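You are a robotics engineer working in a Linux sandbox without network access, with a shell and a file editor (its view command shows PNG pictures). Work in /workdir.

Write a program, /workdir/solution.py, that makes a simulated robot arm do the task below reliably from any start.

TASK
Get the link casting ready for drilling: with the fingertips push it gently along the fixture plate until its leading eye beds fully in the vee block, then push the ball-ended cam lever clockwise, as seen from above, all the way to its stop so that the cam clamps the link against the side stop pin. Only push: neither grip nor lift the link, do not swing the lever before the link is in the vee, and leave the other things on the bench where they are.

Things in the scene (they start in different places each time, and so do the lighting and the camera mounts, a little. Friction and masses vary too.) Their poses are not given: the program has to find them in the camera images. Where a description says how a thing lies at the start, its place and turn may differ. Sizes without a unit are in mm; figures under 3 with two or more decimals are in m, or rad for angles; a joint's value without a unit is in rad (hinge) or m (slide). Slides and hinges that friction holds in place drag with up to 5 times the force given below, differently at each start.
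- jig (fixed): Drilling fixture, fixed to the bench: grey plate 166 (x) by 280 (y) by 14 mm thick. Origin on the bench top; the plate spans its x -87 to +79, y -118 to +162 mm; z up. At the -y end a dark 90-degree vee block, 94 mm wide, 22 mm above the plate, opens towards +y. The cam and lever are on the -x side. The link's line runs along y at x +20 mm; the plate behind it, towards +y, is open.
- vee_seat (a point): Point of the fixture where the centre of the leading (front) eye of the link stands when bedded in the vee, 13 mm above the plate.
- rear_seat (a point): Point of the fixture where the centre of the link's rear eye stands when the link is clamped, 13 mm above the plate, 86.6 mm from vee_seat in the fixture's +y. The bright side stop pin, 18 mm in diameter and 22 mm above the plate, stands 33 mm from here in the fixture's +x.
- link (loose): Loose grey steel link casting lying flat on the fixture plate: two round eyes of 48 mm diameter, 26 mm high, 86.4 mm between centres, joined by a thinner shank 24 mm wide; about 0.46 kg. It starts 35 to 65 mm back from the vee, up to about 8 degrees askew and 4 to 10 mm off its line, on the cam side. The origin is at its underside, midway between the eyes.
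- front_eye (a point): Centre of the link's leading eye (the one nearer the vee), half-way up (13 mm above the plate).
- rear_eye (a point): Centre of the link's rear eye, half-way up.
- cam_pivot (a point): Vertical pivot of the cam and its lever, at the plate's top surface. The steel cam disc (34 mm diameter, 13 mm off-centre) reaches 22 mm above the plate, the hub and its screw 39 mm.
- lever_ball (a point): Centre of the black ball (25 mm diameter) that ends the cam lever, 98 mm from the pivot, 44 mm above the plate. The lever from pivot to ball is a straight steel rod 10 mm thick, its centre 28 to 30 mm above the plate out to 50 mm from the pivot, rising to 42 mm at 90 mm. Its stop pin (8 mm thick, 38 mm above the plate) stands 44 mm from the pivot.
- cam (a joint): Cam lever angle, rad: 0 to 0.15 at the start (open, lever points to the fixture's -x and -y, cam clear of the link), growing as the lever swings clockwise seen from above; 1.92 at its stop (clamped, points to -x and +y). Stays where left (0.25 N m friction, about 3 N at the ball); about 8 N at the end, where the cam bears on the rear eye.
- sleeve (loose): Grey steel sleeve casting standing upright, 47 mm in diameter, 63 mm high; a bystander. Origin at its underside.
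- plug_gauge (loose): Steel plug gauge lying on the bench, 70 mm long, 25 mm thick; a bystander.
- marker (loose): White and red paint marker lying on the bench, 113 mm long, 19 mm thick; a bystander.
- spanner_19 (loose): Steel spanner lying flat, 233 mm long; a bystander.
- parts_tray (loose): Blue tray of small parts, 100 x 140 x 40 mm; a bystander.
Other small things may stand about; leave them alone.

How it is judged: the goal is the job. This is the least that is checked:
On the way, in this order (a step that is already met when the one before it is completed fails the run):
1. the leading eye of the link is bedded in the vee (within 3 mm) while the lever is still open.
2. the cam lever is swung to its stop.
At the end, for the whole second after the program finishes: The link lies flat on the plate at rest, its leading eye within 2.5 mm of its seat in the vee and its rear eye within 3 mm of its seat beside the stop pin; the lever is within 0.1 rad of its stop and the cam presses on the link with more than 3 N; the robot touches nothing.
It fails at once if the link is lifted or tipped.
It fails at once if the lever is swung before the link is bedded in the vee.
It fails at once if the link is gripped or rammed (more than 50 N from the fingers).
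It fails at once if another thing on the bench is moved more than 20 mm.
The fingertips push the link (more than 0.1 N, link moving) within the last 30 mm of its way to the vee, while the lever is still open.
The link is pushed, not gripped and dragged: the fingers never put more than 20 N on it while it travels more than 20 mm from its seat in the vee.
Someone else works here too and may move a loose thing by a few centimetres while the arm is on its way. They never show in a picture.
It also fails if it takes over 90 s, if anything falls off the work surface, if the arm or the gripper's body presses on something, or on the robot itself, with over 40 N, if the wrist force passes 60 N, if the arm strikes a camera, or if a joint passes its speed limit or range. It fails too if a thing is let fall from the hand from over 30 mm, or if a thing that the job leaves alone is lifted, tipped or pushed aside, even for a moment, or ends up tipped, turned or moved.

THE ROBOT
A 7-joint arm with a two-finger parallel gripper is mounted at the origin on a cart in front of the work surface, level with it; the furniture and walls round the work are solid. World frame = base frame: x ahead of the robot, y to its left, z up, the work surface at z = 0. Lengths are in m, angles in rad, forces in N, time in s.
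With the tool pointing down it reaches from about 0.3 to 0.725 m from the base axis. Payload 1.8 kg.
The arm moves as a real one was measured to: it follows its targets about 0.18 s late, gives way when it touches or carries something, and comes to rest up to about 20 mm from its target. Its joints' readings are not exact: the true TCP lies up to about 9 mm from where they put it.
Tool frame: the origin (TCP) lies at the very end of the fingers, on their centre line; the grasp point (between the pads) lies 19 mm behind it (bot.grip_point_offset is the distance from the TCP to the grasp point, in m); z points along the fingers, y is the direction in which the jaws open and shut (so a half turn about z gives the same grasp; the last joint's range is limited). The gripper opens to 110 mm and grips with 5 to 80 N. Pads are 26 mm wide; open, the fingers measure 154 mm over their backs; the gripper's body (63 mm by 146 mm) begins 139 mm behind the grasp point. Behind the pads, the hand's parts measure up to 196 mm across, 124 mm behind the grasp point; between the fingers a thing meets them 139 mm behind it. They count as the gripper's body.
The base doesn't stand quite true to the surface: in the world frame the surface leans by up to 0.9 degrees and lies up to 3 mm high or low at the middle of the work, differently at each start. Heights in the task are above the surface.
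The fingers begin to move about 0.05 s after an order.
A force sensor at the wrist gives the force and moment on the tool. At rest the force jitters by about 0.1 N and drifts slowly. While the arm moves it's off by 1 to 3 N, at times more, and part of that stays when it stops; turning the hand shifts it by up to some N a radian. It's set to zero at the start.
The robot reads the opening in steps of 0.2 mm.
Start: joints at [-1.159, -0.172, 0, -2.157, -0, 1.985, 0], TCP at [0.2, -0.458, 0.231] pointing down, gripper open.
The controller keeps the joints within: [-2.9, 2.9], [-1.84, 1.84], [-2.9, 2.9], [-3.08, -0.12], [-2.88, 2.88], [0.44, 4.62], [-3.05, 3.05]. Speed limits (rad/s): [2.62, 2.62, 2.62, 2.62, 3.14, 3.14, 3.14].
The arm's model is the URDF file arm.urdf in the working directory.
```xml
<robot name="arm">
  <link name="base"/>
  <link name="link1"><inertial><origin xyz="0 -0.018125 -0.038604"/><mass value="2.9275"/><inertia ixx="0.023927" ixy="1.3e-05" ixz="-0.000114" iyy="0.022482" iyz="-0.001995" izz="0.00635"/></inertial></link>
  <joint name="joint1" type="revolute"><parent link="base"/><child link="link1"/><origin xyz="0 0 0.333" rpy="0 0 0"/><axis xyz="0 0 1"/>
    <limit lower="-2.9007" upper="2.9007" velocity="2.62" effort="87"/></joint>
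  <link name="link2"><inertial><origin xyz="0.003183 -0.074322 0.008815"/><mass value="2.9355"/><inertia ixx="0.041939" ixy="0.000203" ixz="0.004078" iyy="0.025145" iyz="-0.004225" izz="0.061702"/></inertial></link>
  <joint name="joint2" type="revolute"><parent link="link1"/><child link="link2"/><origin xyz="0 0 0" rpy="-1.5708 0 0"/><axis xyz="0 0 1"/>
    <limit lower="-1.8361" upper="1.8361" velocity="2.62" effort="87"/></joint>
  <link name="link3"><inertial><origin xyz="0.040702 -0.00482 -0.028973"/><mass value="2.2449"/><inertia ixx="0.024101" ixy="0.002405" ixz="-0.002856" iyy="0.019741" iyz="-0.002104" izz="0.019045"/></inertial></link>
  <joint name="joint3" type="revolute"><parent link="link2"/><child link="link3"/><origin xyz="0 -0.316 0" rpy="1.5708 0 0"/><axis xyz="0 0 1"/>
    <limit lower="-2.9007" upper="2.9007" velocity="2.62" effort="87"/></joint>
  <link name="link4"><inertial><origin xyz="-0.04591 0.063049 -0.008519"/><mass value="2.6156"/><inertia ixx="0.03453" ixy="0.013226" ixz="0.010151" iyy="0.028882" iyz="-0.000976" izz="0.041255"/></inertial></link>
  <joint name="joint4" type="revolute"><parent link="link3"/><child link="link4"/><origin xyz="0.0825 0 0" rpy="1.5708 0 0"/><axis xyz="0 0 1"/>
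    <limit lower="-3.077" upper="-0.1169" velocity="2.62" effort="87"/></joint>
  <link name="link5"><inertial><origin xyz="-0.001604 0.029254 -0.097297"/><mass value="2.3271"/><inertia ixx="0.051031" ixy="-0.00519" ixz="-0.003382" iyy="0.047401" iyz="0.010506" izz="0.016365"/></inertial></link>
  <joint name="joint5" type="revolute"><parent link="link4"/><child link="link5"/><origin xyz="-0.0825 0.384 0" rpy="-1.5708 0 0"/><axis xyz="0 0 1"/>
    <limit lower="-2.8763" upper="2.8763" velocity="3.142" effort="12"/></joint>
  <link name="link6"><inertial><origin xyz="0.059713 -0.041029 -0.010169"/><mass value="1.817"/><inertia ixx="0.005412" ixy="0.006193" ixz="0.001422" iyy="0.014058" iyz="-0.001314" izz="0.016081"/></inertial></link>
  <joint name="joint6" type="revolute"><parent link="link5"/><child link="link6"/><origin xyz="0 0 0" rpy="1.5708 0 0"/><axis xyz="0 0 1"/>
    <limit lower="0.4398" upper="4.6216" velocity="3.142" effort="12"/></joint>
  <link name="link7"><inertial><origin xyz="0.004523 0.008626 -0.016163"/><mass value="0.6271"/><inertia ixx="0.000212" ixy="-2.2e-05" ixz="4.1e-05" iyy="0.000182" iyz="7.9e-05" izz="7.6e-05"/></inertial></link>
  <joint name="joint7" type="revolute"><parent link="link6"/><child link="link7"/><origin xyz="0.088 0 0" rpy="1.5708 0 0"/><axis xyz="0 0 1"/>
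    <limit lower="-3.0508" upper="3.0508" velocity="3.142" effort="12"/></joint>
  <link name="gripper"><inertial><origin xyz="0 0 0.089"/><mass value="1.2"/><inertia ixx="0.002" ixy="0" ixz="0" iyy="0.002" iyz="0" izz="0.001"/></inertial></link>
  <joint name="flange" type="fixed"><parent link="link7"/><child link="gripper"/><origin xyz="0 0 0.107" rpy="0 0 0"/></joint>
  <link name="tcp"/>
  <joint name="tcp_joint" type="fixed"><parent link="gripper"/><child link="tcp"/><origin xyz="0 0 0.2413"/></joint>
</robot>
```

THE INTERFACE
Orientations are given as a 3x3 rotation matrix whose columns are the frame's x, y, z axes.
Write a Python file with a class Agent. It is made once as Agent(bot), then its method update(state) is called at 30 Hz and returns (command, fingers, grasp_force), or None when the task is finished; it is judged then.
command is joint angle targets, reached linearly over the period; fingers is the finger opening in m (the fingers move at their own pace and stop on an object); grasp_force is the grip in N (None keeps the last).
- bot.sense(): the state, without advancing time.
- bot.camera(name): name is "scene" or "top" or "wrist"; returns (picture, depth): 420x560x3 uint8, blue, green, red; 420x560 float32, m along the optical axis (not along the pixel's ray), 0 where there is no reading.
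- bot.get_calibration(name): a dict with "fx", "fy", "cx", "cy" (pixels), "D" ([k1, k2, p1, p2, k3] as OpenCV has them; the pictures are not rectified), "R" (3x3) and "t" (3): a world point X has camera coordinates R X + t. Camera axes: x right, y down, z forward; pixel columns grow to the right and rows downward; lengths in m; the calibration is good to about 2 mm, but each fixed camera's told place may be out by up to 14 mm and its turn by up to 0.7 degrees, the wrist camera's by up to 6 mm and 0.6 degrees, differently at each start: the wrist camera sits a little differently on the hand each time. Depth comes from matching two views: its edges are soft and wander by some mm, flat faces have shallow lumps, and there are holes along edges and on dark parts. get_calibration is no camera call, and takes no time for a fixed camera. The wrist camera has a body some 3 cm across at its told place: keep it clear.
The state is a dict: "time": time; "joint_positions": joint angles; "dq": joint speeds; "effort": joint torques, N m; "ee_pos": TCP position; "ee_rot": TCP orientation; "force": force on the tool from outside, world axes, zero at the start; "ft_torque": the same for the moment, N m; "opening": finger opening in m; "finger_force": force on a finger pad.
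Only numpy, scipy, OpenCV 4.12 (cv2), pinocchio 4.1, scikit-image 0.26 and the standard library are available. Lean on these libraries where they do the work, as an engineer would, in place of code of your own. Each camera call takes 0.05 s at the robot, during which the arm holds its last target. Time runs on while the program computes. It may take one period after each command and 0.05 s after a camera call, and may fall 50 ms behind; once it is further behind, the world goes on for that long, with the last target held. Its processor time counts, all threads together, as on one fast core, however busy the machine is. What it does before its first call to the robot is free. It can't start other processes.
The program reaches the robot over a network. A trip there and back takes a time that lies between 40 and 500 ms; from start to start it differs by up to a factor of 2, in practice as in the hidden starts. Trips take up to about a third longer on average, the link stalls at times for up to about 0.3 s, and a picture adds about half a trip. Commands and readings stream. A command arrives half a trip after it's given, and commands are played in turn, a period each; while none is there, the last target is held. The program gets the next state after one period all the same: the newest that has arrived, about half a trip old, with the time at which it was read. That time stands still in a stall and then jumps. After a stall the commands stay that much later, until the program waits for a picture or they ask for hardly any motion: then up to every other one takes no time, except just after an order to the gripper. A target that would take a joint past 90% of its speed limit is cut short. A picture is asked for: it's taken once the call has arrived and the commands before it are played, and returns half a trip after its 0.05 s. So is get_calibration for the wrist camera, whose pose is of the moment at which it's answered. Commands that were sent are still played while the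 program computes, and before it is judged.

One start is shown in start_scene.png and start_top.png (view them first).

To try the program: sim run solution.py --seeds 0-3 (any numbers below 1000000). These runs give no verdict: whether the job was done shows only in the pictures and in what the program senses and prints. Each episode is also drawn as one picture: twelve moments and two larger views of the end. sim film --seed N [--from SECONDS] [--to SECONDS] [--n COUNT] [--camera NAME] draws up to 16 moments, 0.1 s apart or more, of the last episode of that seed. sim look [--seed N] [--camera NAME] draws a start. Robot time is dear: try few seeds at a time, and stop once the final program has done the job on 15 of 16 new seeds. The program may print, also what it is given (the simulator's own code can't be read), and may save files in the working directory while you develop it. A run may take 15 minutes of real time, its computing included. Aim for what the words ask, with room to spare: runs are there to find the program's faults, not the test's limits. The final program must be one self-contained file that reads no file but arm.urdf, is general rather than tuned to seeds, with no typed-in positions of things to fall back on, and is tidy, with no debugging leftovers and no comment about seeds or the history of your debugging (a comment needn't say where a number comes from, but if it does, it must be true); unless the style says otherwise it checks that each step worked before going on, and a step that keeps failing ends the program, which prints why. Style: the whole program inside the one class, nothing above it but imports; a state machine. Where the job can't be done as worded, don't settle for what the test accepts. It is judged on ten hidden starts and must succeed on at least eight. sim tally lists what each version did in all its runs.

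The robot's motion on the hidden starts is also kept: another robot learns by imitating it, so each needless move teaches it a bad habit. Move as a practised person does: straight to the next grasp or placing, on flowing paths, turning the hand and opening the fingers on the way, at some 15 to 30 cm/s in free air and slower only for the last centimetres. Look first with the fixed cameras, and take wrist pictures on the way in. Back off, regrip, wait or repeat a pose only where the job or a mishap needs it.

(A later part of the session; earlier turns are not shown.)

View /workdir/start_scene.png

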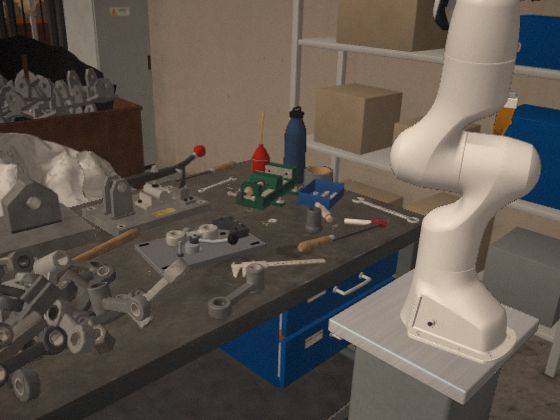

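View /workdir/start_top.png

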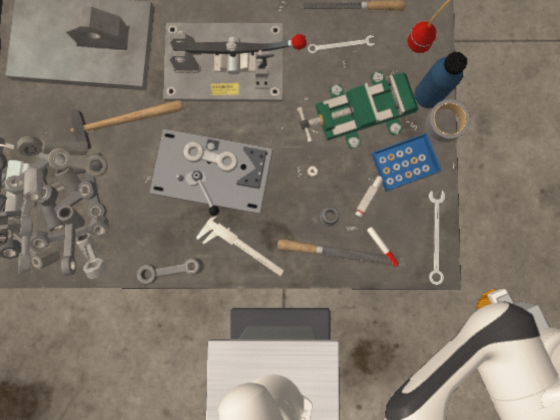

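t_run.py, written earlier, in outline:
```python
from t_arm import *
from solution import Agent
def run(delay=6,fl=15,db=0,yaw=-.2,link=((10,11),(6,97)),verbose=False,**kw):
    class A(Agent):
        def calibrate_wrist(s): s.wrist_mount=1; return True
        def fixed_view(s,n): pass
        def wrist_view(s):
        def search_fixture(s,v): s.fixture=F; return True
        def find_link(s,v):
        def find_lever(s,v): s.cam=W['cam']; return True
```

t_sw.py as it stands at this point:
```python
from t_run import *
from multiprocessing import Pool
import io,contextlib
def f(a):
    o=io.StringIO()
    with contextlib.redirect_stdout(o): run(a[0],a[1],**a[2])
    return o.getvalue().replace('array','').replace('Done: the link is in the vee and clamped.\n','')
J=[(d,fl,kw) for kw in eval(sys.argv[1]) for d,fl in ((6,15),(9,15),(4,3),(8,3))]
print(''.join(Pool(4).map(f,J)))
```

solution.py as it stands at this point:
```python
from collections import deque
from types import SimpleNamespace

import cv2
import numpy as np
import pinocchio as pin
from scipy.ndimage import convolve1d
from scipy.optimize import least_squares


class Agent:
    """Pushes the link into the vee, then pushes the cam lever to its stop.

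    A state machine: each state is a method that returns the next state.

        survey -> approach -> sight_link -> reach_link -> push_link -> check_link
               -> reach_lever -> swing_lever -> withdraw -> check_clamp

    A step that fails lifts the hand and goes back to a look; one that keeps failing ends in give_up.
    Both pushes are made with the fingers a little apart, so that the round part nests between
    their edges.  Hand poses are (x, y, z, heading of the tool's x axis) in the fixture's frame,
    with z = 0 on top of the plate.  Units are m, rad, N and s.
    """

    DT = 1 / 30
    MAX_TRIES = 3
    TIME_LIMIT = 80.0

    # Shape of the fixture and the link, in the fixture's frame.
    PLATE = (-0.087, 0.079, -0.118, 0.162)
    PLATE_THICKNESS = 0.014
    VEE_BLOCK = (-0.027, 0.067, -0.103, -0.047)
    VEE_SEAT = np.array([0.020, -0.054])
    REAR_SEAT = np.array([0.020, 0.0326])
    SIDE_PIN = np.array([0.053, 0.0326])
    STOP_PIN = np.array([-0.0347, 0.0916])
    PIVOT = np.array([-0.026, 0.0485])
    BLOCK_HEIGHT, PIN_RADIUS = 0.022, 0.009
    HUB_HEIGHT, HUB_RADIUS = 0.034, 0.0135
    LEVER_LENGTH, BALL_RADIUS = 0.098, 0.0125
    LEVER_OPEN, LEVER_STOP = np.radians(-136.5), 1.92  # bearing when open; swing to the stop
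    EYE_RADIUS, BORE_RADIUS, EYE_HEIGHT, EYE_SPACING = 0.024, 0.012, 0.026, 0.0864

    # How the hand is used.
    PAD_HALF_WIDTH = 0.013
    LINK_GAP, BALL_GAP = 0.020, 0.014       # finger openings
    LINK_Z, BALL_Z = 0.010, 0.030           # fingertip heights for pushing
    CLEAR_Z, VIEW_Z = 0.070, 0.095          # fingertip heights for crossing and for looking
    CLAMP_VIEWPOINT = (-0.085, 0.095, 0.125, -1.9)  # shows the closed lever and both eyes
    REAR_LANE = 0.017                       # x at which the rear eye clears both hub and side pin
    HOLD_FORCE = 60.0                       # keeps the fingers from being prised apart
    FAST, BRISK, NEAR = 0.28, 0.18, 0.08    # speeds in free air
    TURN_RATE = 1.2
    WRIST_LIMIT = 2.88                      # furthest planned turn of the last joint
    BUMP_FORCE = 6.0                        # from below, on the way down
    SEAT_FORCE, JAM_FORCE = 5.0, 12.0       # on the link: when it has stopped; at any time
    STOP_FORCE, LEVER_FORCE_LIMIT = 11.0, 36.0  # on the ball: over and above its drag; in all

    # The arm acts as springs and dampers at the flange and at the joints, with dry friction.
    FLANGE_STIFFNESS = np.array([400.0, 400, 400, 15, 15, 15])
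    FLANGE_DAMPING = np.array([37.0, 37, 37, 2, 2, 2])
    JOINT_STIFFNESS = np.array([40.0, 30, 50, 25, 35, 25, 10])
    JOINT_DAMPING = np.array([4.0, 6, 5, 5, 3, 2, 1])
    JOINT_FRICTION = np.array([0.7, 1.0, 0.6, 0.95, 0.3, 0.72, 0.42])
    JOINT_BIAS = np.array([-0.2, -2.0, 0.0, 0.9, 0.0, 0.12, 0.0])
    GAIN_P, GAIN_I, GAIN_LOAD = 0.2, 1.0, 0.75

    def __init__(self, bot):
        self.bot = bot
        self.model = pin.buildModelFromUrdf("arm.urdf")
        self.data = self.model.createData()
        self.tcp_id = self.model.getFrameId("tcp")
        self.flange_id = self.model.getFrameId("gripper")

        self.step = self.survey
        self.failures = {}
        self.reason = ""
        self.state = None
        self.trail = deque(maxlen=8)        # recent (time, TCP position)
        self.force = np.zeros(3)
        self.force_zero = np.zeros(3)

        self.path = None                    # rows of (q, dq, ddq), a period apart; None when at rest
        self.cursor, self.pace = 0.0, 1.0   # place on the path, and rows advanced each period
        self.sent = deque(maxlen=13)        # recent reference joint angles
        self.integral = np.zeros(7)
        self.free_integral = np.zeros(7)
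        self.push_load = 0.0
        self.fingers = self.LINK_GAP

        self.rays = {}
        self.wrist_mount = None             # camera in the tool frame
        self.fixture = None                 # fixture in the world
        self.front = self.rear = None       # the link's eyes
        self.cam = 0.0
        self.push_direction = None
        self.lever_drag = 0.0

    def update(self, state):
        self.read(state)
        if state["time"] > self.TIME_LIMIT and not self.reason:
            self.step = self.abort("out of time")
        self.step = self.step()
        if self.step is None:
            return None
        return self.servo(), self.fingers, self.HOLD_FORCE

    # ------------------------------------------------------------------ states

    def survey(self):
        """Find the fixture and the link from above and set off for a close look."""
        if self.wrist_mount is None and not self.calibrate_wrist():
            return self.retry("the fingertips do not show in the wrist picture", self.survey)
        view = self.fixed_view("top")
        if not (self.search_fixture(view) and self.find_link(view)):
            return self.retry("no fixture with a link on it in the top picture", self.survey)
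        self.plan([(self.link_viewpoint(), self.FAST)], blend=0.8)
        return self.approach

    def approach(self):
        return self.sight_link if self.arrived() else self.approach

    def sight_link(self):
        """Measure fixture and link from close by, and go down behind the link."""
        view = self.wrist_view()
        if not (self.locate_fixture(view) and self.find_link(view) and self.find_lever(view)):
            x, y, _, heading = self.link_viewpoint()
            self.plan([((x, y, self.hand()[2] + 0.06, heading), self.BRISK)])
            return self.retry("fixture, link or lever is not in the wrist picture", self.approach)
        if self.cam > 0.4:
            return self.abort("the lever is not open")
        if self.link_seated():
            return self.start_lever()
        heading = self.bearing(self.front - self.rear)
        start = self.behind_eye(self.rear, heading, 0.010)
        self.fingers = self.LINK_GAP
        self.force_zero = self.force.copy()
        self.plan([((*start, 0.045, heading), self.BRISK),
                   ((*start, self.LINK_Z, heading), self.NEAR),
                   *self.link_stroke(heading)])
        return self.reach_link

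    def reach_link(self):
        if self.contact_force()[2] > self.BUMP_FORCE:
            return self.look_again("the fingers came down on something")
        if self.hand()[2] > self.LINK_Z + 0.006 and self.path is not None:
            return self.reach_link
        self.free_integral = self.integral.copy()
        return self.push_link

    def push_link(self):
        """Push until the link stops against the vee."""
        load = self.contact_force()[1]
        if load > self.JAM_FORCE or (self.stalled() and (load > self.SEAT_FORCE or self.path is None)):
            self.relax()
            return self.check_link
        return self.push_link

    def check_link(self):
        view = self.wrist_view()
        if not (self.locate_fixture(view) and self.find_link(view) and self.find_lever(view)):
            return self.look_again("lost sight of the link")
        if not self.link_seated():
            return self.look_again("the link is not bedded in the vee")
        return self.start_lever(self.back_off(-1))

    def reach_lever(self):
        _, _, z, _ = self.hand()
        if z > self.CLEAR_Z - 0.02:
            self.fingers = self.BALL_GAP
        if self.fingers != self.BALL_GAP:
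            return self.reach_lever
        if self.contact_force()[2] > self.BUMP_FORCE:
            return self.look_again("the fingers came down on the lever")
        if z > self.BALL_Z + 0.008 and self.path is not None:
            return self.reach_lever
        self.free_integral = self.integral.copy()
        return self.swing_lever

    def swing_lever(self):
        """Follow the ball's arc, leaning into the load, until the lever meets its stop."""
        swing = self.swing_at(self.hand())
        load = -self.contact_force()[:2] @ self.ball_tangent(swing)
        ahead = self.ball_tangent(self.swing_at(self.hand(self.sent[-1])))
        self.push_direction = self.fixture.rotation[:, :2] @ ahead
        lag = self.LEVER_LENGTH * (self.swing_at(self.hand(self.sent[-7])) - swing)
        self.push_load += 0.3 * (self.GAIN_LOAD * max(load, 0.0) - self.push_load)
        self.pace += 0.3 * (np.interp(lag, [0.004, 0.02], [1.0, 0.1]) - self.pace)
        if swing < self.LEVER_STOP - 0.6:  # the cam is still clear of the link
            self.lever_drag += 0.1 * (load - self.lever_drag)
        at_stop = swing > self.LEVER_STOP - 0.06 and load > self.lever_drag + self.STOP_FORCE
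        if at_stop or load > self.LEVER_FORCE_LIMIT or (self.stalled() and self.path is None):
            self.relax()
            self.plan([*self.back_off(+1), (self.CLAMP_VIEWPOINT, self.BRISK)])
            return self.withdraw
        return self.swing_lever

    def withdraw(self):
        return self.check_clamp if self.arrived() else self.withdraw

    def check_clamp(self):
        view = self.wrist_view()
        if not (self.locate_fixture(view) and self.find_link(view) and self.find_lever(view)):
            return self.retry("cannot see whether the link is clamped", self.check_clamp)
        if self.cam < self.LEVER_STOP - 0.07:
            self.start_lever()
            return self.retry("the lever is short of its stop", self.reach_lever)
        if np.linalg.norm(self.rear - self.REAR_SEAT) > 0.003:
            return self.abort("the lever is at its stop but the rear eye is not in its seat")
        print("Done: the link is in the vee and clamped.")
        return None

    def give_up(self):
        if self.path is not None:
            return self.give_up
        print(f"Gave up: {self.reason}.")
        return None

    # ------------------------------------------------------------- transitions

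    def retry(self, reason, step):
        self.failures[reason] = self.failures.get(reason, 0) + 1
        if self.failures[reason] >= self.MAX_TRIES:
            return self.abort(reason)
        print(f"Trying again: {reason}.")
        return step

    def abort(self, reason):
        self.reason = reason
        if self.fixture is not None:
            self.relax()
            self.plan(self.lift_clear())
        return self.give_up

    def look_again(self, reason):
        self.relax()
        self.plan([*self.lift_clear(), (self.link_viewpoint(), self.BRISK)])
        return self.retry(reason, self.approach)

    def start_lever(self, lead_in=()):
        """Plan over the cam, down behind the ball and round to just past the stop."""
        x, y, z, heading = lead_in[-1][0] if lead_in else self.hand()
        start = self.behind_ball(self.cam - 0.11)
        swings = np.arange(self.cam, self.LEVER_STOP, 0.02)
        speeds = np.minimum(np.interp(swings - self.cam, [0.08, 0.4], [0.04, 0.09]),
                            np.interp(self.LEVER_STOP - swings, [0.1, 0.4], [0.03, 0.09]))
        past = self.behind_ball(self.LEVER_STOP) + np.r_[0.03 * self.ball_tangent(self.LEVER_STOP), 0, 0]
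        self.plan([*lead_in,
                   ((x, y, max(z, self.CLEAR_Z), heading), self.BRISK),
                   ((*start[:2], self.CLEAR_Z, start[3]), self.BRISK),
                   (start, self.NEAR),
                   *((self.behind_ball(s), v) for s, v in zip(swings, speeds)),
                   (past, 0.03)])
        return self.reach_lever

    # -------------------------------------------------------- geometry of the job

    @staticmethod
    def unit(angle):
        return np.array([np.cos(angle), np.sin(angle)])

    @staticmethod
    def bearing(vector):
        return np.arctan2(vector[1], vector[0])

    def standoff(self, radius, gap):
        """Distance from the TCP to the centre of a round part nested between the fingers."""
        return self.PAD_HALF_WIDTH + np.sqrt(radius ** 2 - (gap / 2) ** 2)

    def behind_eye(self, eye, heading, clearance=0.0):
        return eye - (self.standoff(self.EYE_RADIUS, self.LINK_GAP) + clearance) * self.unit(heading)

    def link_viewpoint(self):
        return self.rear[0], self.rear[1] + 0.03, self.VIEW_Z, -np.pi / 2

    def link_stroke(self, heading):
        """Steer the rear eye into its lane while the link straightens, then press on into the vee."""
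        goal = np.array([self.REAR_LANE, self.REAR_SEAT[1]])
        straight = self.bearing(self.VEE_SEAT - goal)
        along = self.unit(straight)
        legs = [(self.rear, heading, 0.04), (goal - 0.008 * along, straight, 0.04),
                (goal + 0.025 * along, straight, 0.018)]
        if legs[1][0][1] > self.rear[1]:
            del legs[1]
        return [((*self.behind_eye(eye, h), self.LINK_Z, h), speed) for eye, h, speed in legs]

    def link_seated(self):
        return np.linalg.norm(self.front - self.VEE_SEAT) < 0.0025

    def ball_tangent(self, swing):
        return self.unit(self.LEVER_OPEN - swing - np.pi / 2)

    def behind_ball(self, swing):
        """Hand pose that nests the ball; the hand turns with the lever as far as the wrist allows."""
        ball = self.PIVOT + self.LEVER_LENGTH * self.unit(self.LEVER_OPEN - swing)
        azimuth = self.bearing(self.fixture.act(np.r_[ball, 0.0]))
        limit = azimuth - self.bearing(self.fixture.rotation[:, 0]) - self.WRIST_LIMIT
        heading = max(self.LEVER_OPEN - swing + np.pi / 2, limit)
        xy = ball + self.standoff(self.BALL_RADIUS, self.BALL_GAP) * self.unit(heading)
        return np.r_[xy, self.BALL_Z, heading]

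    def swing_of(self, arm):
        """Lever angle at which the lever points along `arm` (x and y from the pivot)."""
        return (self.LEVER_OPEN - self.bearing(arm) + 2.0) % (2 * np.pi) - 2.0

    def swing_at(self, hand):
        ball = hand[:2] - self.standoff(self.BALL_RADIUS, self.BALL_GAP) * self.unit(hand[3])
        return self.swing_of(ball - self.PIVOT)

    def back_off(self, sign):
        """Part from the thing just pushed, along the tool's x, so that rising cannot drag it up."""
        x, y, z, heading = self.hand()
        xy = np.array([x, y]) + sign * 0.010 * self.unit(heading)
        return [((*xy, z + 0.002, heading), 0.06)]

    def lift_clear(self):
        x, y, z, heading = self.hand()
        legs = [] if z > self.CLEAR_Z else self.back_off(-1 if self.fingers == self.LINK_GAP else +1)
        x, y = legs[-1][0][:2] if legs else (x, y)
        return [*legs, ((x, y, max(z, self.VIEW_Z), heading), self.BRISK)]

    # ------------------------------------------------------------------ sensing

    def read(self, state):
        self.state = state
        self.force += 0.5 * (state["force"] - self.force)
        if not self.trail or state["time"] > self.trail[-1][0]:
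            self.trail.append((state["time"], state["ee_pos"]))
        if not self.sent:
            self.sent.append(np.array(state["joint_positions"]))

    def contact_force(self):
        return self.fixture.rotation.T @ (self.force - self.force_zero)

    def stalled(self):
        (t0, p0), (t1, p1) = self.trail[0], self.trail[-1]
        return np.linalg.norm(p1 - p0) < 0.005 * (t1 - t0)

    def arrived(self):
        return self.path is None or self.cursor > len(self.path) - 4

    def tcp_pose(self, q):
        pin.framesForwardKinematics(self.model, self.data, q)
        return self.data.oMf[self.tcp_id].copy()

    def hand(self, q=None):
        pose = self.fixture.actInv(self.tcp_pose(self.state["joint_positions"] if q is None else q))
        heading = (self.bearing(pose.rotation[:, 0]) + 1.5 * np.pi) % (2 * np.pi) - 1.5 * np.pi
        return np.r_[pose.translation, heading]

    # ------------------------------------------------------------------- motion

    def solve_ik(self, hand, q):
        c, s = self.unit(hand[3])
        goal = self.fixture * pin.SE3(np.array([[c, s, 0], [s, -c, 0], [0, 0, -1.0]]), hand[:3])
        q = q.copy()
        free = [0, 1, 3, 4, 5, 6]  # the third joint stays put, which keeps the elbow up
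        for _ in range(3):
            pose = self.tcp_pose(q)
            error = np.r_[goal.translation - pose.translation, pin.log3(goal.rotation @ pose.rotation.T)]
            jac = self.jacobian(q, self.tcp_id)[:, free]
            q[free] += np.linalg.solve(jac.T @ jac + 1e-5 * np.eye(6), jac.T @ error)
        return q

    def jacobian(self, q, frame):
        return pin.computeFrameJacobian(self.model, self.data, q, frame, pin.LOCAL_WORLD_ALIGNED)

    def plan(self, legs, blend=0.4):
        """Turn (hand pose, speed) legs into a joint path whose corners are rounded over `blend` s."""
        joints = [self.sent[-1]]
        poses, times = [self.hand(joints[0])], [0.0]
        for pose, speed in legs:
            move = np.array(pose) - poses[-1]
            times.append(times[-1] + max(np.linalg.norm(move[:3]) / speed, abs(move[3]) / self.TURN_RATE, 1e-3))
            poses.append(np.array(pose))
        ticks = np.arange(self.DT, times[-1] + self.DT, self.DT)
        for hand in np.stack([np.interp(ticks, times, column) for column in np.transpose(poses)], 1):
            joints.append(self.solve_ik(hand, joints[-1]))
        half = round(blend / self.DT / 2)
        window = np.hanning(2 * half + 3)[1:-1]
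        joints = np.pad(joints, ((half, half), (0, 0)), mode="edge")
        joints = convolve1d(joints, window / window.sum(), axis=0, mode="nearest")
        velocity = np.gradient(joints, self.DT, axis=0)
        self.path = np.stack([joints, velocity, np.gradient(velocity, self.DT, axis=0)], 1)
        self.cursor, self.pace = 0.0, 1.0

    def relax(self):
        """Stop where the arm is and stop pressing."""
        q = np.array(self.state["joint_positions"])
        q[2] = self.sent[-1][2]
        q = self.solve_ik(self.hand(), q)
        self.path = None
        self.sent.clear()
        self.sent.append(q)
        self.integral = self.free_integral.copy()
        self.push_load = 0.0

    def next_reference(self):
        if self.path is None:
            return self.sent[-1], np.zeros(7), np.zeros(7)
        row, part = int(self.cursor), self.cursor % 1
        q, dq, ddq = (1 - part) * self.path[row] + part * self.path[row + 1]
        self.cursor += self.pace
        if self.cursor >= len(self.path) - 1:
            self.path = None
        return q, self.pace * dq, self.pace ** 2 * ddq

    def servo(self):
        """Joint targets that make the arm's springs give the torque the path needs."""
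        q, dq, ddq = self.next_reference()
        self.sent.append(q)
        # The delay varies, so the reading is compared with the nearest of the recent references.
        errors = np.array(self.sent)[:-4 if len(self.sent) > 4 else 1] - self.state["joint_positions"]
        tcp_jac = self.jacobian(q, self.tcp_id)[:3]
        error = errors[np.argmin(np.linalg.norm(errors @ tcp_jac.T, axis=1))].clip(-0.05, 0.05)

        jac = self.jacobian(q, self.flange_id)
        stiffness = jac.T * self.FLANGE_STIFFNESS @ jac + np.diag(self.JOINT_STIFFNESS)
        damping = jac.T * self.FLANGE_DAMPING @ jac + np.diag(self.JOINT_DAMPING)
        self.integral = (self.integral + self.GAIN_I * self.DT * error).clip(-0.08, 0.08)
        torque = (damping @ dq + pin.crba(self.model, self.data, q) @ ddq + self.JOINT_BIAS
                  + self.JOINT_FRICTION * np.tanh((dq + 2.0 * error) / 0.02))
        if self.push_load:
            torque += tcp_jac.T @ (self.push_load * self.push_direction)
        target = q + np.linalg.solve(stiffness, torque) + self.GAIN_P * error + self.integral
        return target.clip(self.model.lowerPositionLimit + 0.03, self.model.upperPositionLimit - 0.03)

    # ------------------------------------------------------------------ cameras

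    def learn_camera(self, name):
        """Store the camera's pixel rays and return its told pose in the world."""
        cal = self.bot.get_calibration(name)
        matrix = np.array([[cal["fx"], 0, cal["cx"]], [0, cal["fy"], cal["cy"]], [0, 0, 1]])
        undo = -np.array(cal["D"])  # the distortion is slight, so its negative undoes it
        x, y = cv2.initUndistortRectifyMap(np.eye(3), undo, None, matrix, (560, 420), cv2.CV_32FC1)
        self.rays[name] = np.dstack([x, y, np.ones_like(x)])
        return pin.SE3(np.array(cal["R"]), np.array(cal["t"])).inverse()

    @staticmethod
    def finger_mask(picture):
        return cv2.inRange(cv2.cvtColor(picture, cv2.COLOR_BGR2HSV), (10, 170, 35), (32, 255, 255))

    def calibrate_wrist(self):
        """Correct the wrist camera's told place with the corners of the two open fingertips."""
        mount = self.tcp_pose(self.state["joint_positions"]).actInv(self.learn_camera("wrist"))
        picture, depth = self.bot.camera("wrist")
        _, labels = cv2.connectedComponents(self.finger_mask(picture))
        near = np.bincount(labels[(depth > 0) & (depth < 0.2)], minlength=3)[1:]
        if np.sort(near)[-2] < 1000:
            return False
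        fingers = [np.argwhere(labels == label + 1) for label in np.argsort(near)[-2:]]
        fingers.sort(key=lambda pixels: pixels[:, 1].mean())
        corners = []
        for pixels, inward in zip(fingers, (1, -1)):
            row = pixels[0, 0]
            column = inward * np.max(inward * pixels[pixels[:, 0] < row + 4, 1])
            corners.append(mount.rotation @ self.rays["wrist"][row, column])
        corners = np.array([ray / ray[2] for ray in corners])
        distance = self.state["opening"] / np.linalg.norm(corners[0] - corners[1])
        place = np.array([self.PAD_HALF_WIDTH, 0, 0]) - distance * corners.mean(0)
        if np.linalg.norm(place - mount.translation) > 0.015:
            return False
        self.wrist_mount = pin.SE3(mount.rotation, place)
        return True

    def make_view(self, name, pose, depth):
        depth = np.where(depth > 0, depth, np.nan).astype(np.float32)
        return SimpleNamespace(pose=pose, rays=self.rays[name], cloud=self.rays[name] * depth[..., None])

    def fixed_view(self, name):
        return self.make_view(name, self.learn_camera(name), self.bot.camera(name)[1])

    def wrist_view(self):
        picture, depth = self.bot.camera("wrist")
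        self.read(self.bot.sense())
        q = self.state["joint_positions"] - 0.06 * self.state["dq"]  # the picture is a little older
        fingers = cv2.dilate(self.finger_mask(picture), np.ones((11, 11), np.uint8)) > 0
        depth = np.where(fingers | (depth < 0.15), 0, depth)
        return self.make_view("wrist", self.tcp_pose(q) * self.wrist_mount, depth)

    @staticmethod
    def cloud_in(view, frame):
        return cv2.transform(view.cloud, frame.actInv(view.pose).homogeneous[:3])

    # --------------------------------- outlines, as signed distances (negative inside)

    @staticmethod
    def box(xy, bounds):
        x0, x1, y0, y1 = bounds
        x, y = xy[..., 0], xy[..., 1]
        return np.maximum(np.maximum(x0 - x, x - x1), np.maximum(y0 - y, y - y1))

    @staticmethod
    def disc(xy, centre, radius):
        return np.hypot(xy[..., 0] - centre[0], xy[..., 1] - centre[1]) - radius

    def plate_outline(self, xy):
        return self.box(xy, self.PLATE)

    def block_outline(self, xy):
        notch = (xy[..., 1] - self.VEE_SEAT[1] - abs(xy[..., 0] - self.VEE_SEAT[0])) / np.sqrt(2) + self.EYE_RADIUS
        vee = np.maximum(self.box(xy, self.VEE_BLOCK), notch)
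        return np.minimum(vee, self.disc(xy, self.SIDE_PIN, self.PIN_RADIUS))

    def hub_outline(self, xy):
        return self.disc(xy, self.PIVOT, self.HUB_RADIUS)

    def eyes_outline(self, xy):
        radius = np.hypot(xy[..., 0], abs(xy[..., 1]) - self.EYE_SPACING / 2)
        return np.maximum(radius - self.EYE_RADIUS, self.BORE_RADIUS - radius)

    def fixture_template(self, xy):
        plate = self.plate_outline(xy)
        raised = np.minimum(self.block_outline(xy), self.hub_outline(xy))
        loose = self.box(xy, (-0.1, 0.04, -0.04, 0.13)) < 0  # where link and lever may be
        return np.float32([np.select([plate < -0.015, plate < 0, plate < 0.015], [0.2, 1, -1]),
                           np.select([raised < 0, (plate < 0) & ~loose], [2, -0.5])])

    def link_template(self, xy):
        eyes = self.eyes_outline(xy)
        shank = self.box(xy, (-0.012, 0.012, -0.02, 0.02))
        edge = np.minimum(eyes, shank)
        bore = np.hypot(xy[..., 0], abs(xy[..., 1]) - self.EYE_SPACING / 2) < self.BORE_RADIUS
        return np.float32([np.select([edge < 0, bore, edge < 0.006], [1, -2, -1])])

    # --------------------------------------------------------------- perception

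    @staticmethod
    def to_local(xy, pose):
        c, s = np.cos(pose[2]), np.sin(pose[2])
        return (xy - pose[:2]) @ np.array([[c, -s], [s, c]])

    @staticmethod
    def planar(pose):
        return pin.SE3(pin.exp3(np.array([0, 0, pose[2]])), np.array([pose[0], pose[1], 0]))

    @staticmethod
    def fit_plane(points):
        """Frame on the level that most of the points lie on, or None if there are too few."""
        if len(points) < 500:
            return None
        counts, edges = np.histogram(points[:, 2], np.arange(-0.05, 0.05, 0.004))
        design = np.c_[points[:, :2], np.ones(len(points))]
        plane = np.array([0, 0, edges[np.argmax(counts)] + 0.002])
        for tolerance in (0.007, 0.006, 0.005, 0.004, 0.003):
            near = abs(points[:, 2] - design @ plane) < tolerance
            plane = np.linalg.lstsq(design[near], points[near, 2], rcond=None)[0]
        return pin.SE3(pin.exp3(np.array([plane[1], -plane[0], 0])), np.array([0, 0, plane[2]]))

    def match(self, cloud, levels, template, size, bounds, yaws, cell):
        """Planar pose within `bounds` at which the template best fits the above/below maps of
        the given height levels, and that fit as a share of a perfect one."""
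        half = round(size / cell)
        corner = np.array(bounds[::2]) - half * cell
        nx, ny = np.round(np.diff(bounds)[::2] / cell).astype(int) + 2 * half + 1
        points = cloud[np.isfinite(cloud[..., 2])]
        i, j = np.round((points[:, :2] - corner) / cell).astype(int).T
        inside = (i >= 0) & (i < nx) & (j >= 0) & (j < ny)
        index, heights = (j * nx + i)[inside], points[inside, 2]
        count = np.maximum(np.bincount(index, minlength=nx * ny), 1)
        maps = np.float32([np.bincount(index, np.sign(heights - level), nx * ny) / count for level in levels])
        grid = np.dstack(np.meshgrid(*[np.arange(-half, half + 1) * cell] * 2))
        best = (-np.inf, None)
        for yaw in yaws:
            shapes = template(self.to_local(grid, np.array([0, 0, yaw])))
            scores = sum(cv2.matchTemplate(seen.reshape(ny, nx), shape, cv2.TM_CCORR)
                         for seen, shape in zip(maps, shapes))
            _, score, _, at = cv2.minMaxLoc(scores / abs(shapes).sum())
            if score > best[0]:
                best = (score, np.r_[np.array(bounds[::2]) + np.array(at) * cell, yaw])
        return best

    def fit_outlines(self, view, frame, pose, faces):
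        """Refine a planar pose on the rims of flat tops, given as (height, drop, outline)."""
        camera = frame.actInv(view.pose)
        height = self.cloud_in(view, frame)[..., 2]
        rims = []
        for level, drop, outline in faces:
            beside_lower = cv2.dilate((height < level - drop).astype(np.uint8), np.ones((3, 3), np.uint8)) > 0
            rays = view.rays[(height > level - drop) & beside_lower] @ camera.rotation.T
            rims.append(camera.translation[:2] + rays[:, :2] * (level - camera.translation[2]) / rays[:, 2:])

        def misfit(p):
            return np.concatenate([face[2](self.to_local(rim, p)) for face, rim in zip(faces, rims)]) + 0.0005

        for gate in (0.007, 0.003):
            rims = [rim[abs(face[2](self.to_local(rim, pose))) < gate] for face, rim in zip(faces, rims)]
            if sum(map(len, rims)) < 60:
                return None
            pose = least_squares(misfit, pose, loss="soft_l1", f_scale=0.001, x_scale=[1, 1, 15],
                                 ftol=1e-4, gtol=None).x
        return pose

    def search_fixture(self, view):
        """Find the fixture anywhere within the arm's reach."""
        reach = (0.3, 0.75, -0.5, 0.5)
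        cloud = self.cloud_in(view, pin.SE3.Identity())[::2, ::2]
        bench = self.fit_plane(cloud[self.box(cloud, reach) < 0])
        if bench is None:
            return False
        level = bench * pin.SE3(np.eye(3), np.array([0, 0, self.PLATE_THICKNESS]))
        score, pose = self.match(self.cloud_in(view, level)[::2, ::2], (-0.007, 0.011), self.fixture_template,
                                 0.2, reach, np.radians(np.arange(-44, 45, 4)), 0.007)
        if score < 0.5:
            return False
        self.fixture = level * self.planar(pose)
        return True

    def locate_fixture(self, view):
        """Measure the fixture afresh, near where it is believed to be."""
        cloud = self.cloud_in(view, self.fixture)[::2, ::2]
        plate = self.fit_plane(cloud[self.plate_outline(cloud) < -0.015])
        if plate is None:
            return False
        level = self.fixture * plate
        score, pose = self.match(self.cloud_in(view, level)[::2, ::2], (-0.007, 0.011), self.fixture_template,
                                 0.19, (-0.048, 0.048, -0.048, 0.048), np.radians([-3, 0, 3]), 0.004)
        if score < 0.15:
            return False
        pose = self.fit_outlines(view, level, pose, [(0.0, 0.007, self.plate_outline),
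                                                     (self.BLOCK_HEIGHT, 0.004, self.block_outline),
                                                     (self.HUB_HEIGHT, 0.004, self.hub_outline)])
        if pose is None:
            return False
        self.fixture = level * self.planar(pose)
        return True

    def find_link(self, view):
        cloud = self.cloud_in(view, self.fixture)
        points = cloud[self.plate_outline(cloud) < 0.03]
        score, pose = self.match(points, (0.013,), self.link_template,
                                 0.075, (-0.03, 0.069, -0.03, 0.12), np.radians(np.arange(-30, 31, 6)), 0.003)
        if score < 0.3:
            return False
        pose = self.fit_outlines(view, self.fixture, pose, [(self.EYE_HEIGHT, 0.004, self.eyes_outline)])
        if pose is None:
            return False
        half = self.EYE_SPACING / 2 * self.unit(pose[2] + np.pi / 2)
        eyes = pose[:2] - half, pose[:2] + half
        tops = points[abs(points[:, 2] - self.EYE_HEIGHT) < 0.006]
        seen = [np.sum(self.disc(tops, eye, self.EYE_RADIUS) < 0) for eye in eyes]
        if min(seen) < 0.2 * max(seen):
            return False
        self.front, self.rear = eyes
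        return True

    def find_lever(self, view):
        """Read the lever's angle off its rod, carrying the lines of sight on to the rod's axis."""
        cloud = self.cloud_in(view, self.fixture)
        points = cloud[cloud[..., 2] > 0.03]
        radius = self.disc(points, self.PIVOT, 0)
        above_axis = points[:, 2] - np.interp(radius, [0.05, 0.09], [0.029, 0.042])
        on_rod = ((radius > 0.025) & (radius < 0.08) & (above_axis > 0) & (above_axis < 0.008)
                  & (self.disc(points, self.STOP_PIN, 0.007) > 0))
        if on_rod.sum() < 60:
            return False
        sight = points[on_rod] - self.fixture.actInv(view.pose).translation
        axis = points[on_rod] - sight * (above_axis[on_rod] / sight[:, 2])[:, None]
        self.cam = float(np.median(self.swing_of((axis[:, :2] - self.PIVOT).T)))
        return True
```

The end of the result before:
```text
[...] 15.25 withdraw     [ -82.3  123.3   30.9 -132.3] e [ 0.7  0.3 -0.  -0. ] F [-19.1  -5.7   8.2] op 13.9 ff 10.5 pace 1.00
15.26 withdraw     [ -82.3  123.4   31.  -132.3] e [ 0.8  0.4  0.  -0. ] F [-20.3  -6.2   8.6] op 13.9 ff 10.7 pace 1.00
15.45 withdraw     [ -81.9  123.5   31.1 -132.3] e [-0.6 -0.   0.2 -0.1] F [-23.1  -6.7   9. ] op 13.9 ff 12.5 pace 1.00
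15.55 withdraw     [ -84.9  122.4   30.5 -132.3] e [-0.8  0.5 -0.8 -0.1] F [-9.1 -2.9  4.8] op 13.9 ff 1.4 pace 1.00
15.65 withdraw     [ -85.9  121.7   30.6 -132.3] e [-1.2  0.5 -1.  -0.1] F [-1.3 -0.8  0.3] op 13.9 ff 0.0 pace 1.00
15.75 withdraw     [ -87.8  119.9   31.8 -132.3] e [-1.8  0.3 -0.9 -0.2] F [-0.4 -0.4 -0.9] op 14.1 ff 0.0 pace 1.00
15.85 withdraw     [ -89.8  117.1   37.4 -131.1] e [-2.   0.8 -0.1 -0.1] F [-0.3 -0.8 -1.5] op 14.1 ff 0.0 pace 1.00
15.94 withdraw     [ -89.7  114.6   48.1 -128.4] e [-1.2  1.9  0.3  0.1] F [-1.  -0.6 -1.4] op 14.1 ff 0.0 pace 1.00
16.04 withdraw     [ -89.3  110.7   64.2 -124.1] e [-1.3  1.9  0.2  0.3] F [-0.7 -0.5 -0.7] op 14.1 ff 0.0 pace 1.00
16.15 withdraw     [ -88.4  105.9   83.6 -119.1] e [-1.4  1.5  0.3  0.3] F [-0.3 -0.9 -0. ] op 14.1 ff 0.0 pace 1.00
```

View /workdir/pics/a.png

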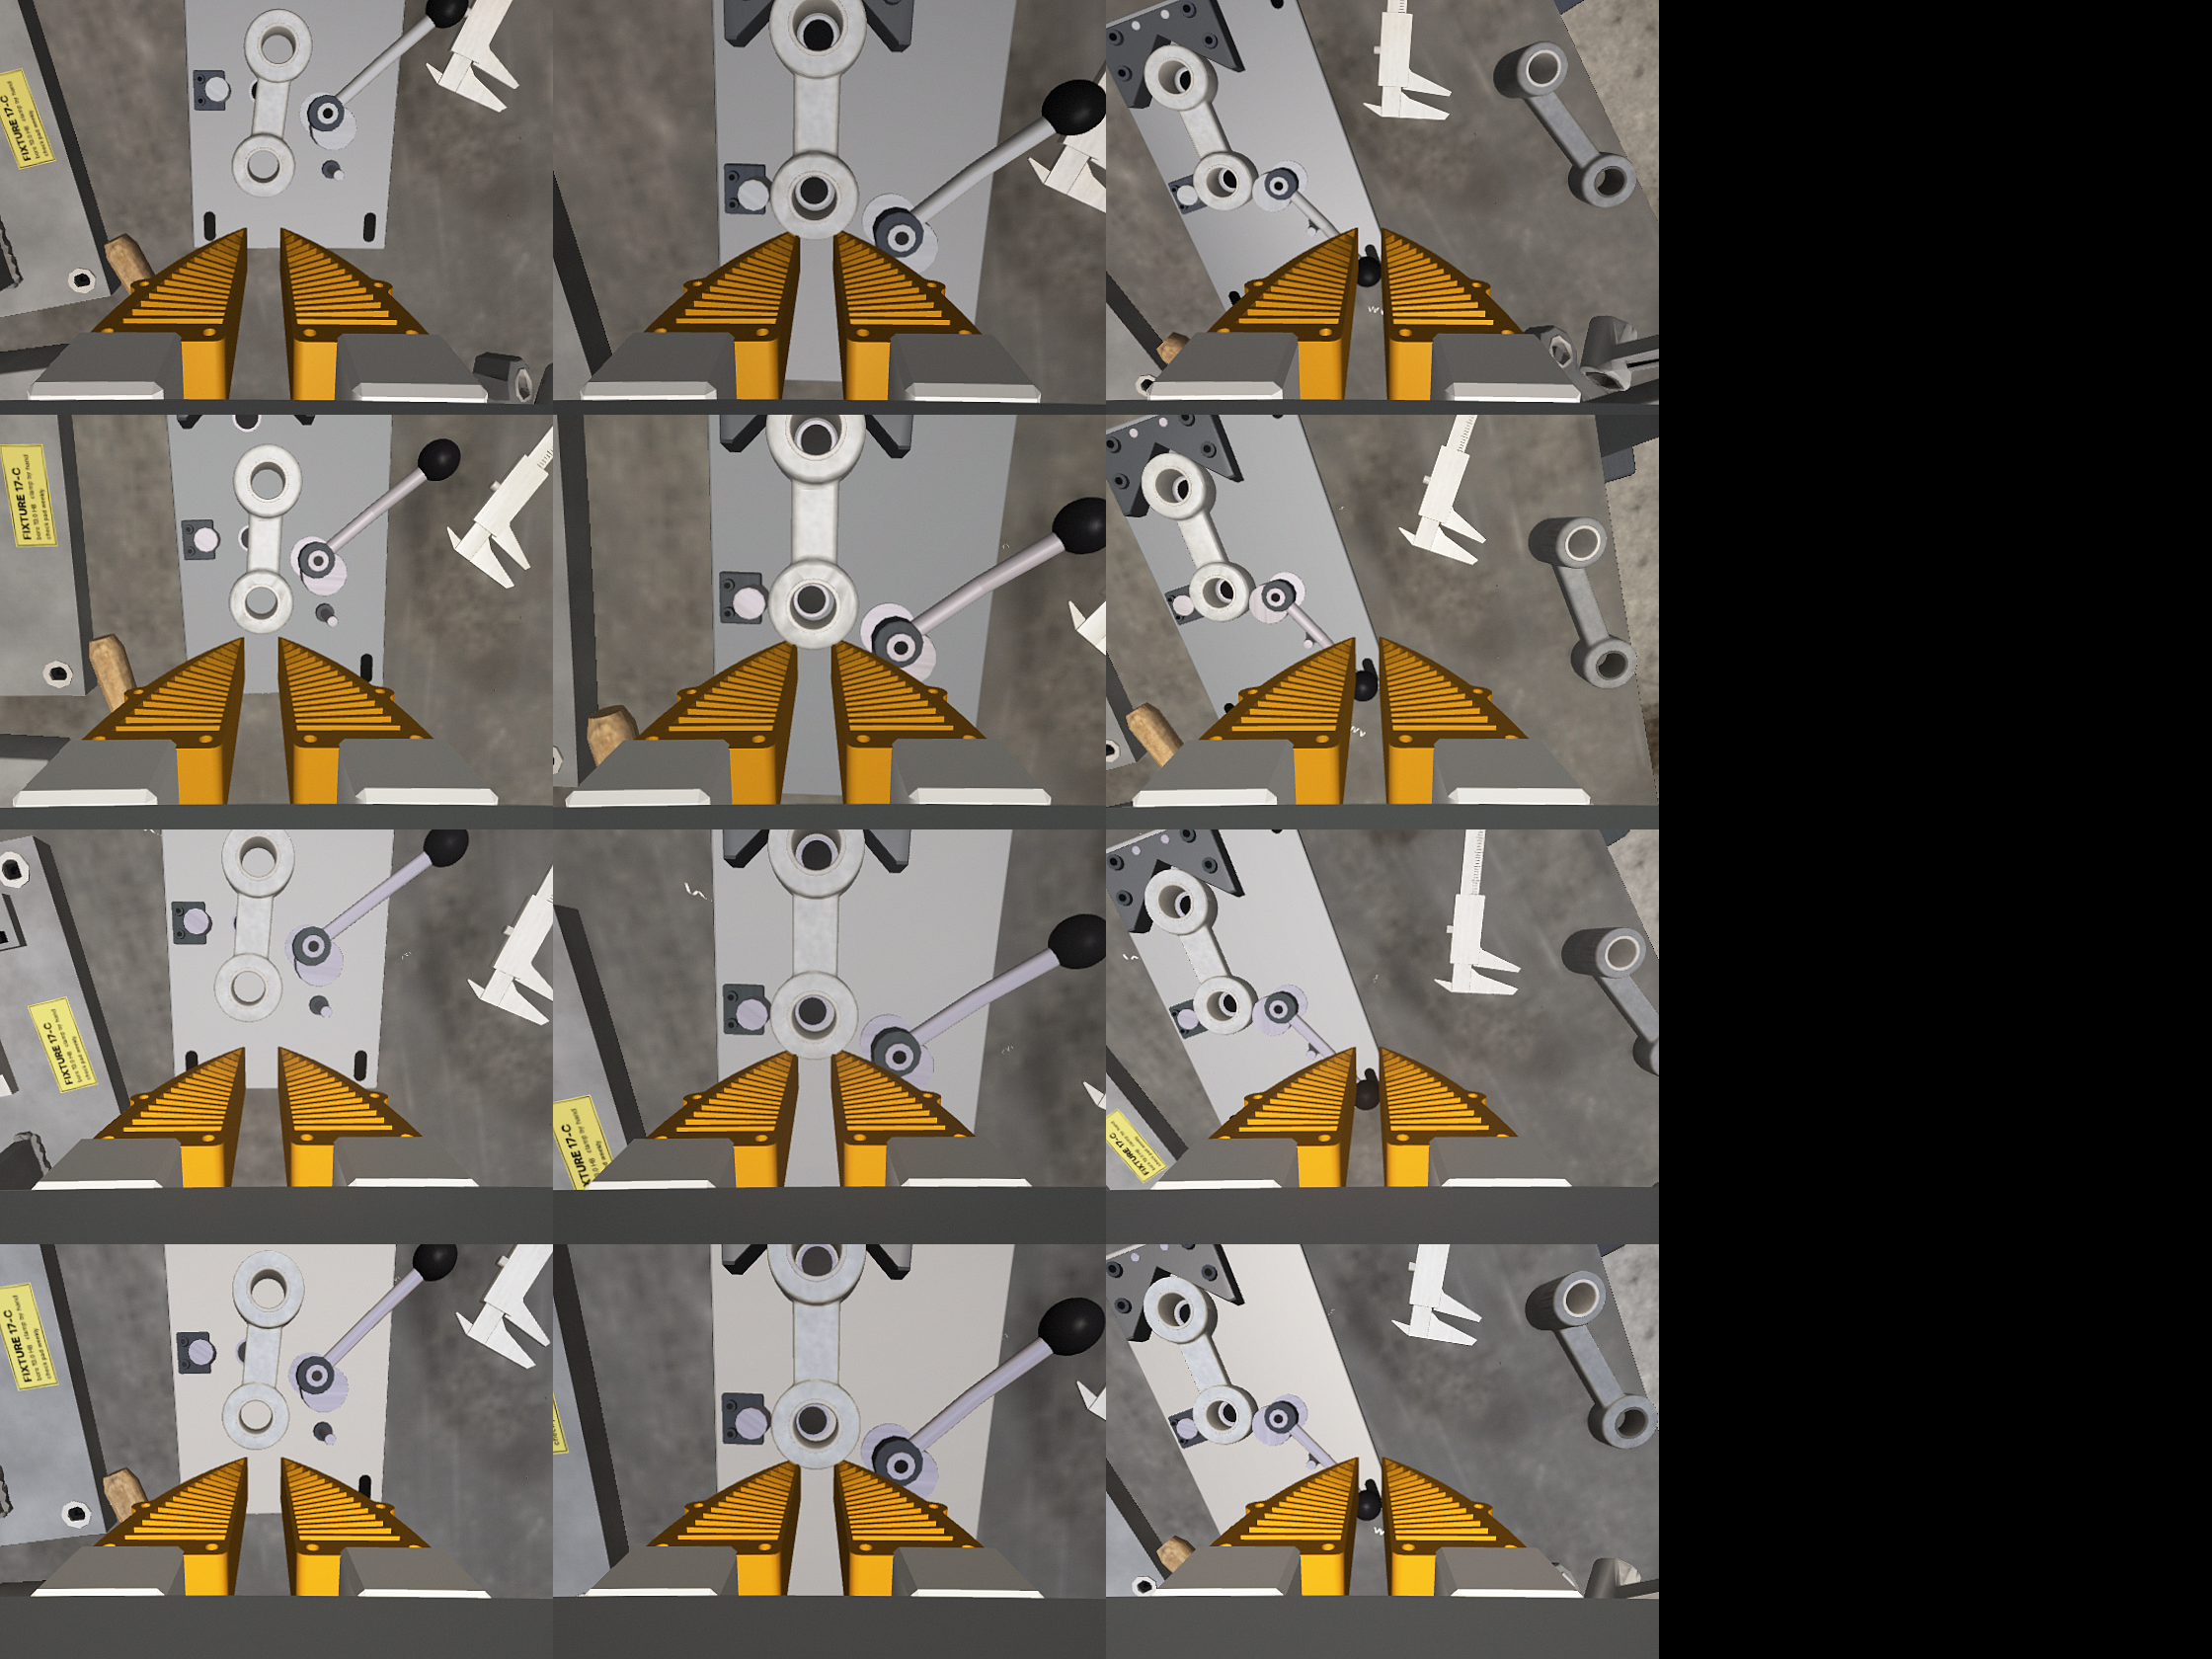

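```bash
cd /workdir; python - <<'E'
s=open('solution.py').read()
def rep(a,b,n=1):
    global s
    assert s.count(a)==n,(a,s.count(a))
    s=s.replace(a,b)
rep('''        ahead = self.ball_tangent(self.swing_at(self.hand(self.sent[-1])))
        self.push_direction = self.fixture.rotation[:, :2] @ ahead
        lag = self.LEVER_LENGTH * (self.swing_at(self.hand(self.sent[-7])) - swing)
        self.push_load += 0.3 * (self.GAIN_LOAD * max(load, 0.0) - self.push_load)
        self.pace += 0.3 * (np.interp(lag, [0.004, 0.02], [1.0, 0.1]) - self.pace)
''','''        oldest, newest = (self.swing_at(self.hand(self.sent[i])) for i in (0, -1))
        self.push_direction = self.fixture.rotation[:, :2] @ self.ball_tangent(newest)
        self.push_load += 0.3 * (self.GAIN_LOAD * max(load, 0.0) - self.push_load)
        lag = self.LEVER_LENGTH * (oldest - swing)  # the path waits for a stiff lever
        self.pace += 0.2 * (np.interp(lag, [0.0, 0.025], [1.0, 0.1]) - self.pace)
''')
rep('''    def reach_lever(self):
        _, _, z, _ = self.hand()
        if z > self.CLEAR_Z - 0.02:
            self.fingers = self.BALL_GAP
        if self.fingers != self.BALL_GAP:
            return self.reach_lever
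''','''    def leave_link(self):
        if self.hand()[2] < self.CLEAR_Z - 0.02 and self.path is not None:
            return self.leave_link
        self.fingers = self.BALL_GAP
        return self.reach_lever

    def reach_lever(self):
''')
rep("if z > self.BALL_Z + 0.008 and","if self.hand()[2] > self.BALL_Z + 0.008 and")
rep('''                   (past, 0.03)])
        return self.reach_lever''','''                   (past, 0.035)])
        return self.leave_link''')
rep("[0.03, 0.09]","[0.035, 0.09]")
rep("               -> reach_lever -> swing_lever","               -> leave_link -> reach_lever -> swing_lever")
rep('''        if self.wrist_mount is None and not self.calibrate_wrist():
            return self.retry("the fingertips do not show in the wrist picture", self.survey)
''','''        if self.wrist_mount is None and not self.calibrate_wrist():
            print("The fingertips do not show in the wrist picture: using the camera's told place.")
''')
rep('''        picture, depth = self.bot.camera("wrist")
        _, labels''','''        self.wrist_mount = mount
        picture, depth = self.bot.camera("wrist")
        _, labels''')
rep('''        if np.linalg.norm(self.rear - self.REAR_SEAT) > 0.003:
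            return self.abort("the lever is at its stop but the rear eye is not in its seat")''','''        if not self.link_seated() or np.linalg.norm(self.rear - self.REAR_SEAT) > 0.003:
            return self.abort("the lever is at its stop but the link is not in its seats")''')
rep("[0.020, -0.054]","[0.020, -0.0546]"); rep("[0.020, 0.0326]","[0.020, 0.032]"); rep("[0.053, 0.0326]","[0.053, 0.032]")
rep('''        legs = [(self.rear, heading, 0.04), (goal - 0.008 * along, straight, 0.04),
                (goal + 0.025 * along, straight, 0.018)]
        if legs[1][0][1] > self.rear[1]:
            del legs[1]
        return [((*self.behind_eye(eye, h), self.LINK_Z, h), speed) for eye, h, speed in legs]
''','''        legs = [((*self.behind_eye(self.rear, heading), self.LINK_Z, heading), 0.045)]
        if self.rear[1] > goal[1] + 0.008:
            legs.append(((*self.behind_eye(goal, straight, 0.008), self.LINK_Z, straight), 0.045))
        # Aiming a little downward keeps the fingers' friction from lifting the link.
        return [*legs, ((*self.behind_eye(goal, straight, -0.03), self.LINK_Z - 0.003, straight), 0.02)]
''')
rep("        along = self.unit(straight)\n","")
rep("STOP_FORCE, LEVER_FORCE_LIMIT = 11.0","STOP_FORCE, LEVER_FORCE_LIMIT = 10.0")
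rep("0.28, 0.18, 0.08","0.28, 0.20, 0.08")
open('solution.py','w').write(s)
E
sed -i 's/((6,15),(9,15),(4,3),(8,3))/((6,15),(9,15),(12,15),(4,3),(8,3),(12,6),(6,8))/' t_sw.py; OMP_NUM_THREADS=1 python t_sw.py "[{}]" | sed "s/'reach_link.*'push/'push/; s/'reach_lever.*'swing/'swing/"; python -c "
from t_run import *
run(10,6,verbose=True)" | grep swing
```

```text
6 15 {} T=15.2 {'push_link': ([1.7, 2. , 3. , 5.2, 0.1]), 'swing_lever': ([ 6.7,  4.6,  4.1, 24.8,  1. ])}
9 15 {} T=15.8 {'push_link': ([1.9, 2.1, 2.9, 5.2, 0.1]), 'swing_lever': ([12.4,  4.8,  5.9, 24.9,  1.1])}
12 15 {} T=16.2 {'push_link': ([1.8, 4.4, 7.2, 5.1, 0.2]), 'swing_lever': ([16. ,  8.7,  6.2, 25. ,  1.1])}
4 3 {} T=14.4 {'push_link': ([1.7, 1.9, 2.9, 5. , 0.1]), 'swing_lever': ([ 1.5,  1.5,  3.7, 13.3,  1.1])}
8 3 {} T=15.0 {'push_link': ([1.8, 2. , 3. , 5.2, 0.1]), 'swing_lever': ([ 1.4,  1.7,  4.9, 13.3,  1.1])}
12 6 {} T=15.7 {'push_link': ([1.8, 4.4, 7.2, 5.1, 0.2]), 'swing_lever': ([ 8.1,  5.5,  5.9, 16.3,  1.1])}
6 8 {} T=14.9 {'push_link': ([1.7, 2. , 3. , 5.2, 0.1]), 'swing_lever': ([ 2.3,  2. ,  4.7, 18.6,  1.1])}

10.6 swing_lever [-78.4 -39.7  37.4 -44.5] [-0.6 -1.9 -0.1 -0.2] 0.0
10.7 swing_lever [-80.4 -36.4  30.1 -47. ] [ 0.1 -0.4 -0.6 -0.8] 0.0
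10.9 swing_lever [-86.2 -31.6  29.2 -50.8] [ 0.2  0.4 -0.8 -0.5] 0.0
11.1 swing_lever [-88.  -31.5  31.  -54.6] [-0.3 -0.5  1.  -3.4] 4.8
11.2 swing_lever [-89.1 -31.2  32.8 -59. ] [-0.6 -0.8  2.8 -7.2] 6.0
11.4 swing_lever [-94.8 -24.9  32.9 -64.5] [ 0.  -0.   2.9 -7.9] 6.0
11.6 swing_lever [-106.3  -11.1   31.5  -70.8] [ 0.4  0.4  1.5 -4. ] 6.0
11.7 swing_lever [-117.     4.8   30.4  -76.9] [-0.5 -0.2  0.4  0.9] 6.0
11.9 swing_lever [-124.2   16.3   29.9  -82.6] [-2.9 -0.9 -0.1  2.6] 6.0
12.1 swing_lever [-128.5   25.1   28.9  -89.6] [-4.6 -0.9 -1.1  0.9] 6.0
12.2 swing_lever [-129.9   37.4   28.9  -98. ] [-4.1 -0.4 -1.1 -0.7] 6.0
12.4 swing_lever [-130.2   52.6   29.  -106.8] [-3.9  0.2 -1.  -1.1] 6.0
12.6 swing_lever [-128.3   68.2   28.9 -115.2] [-3.8  0.7 -1.1 -1. ] 6.0
12.7 swing_lever [-123.9   82.6   28.5 -122.6] [-3.2  1.5 -1.5 -0.6] 6.0
12.9 swing_lever [-115.9   95.    28.1 -125.7] [-2.2  1.7 -1.9  0.2] 6.0
13.1 swing_lever [-106.2  104.6   27.7 -125.7] [-1.5  1.8 -2.3  0.4] 6.0
13.2 swing_lever [ -98.2  111.    27.3 -125.6] [-1.3  1.9 -2.7  0.5] 6.0
13.4 swing_lever [ -93.9  114.2   26.9 -125.7] [-1.4  2.  -3.2  0.5] 7.2
13.6 swing_lever [ -91.2  115.2   26.6 -125.8] [-0.9  1.6 -3.4  0.4] 7.9
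13.7 swing_lever [ -87.6  115.8   26.8 -125.9] [-0.3  0.5 -3.2  0.3] 8.7
13.9 swing_lever [ -82.7  117.2   27.2 -126.1] [ 0.2 -0.5 -2.8  0.2] 10.0
14.1 swing_lever [ -78.1  119.3   27.1 -126.2] [ 0.3 -0.5 -2.9  0.2] 11.0
14.2 swing_lever [ -77.1  119.9   25.6 -126.2] [ 0.1 -0.4 -4.4  0.2] 14.0
10 6 {} T=15.5 {'reach_link': array([3.3, 1.7, 4.4, 0. , 0.5]), 'push_link': array([1.9, 2. , 2.8, 5.1, 0.1]), 'reach_lever': array([3.3, 3.2, 2.7, 0. , 1.2]), 'swing_lever': array([ 4.6,  2.1,  5.6, 16.2,  1.1])}
```

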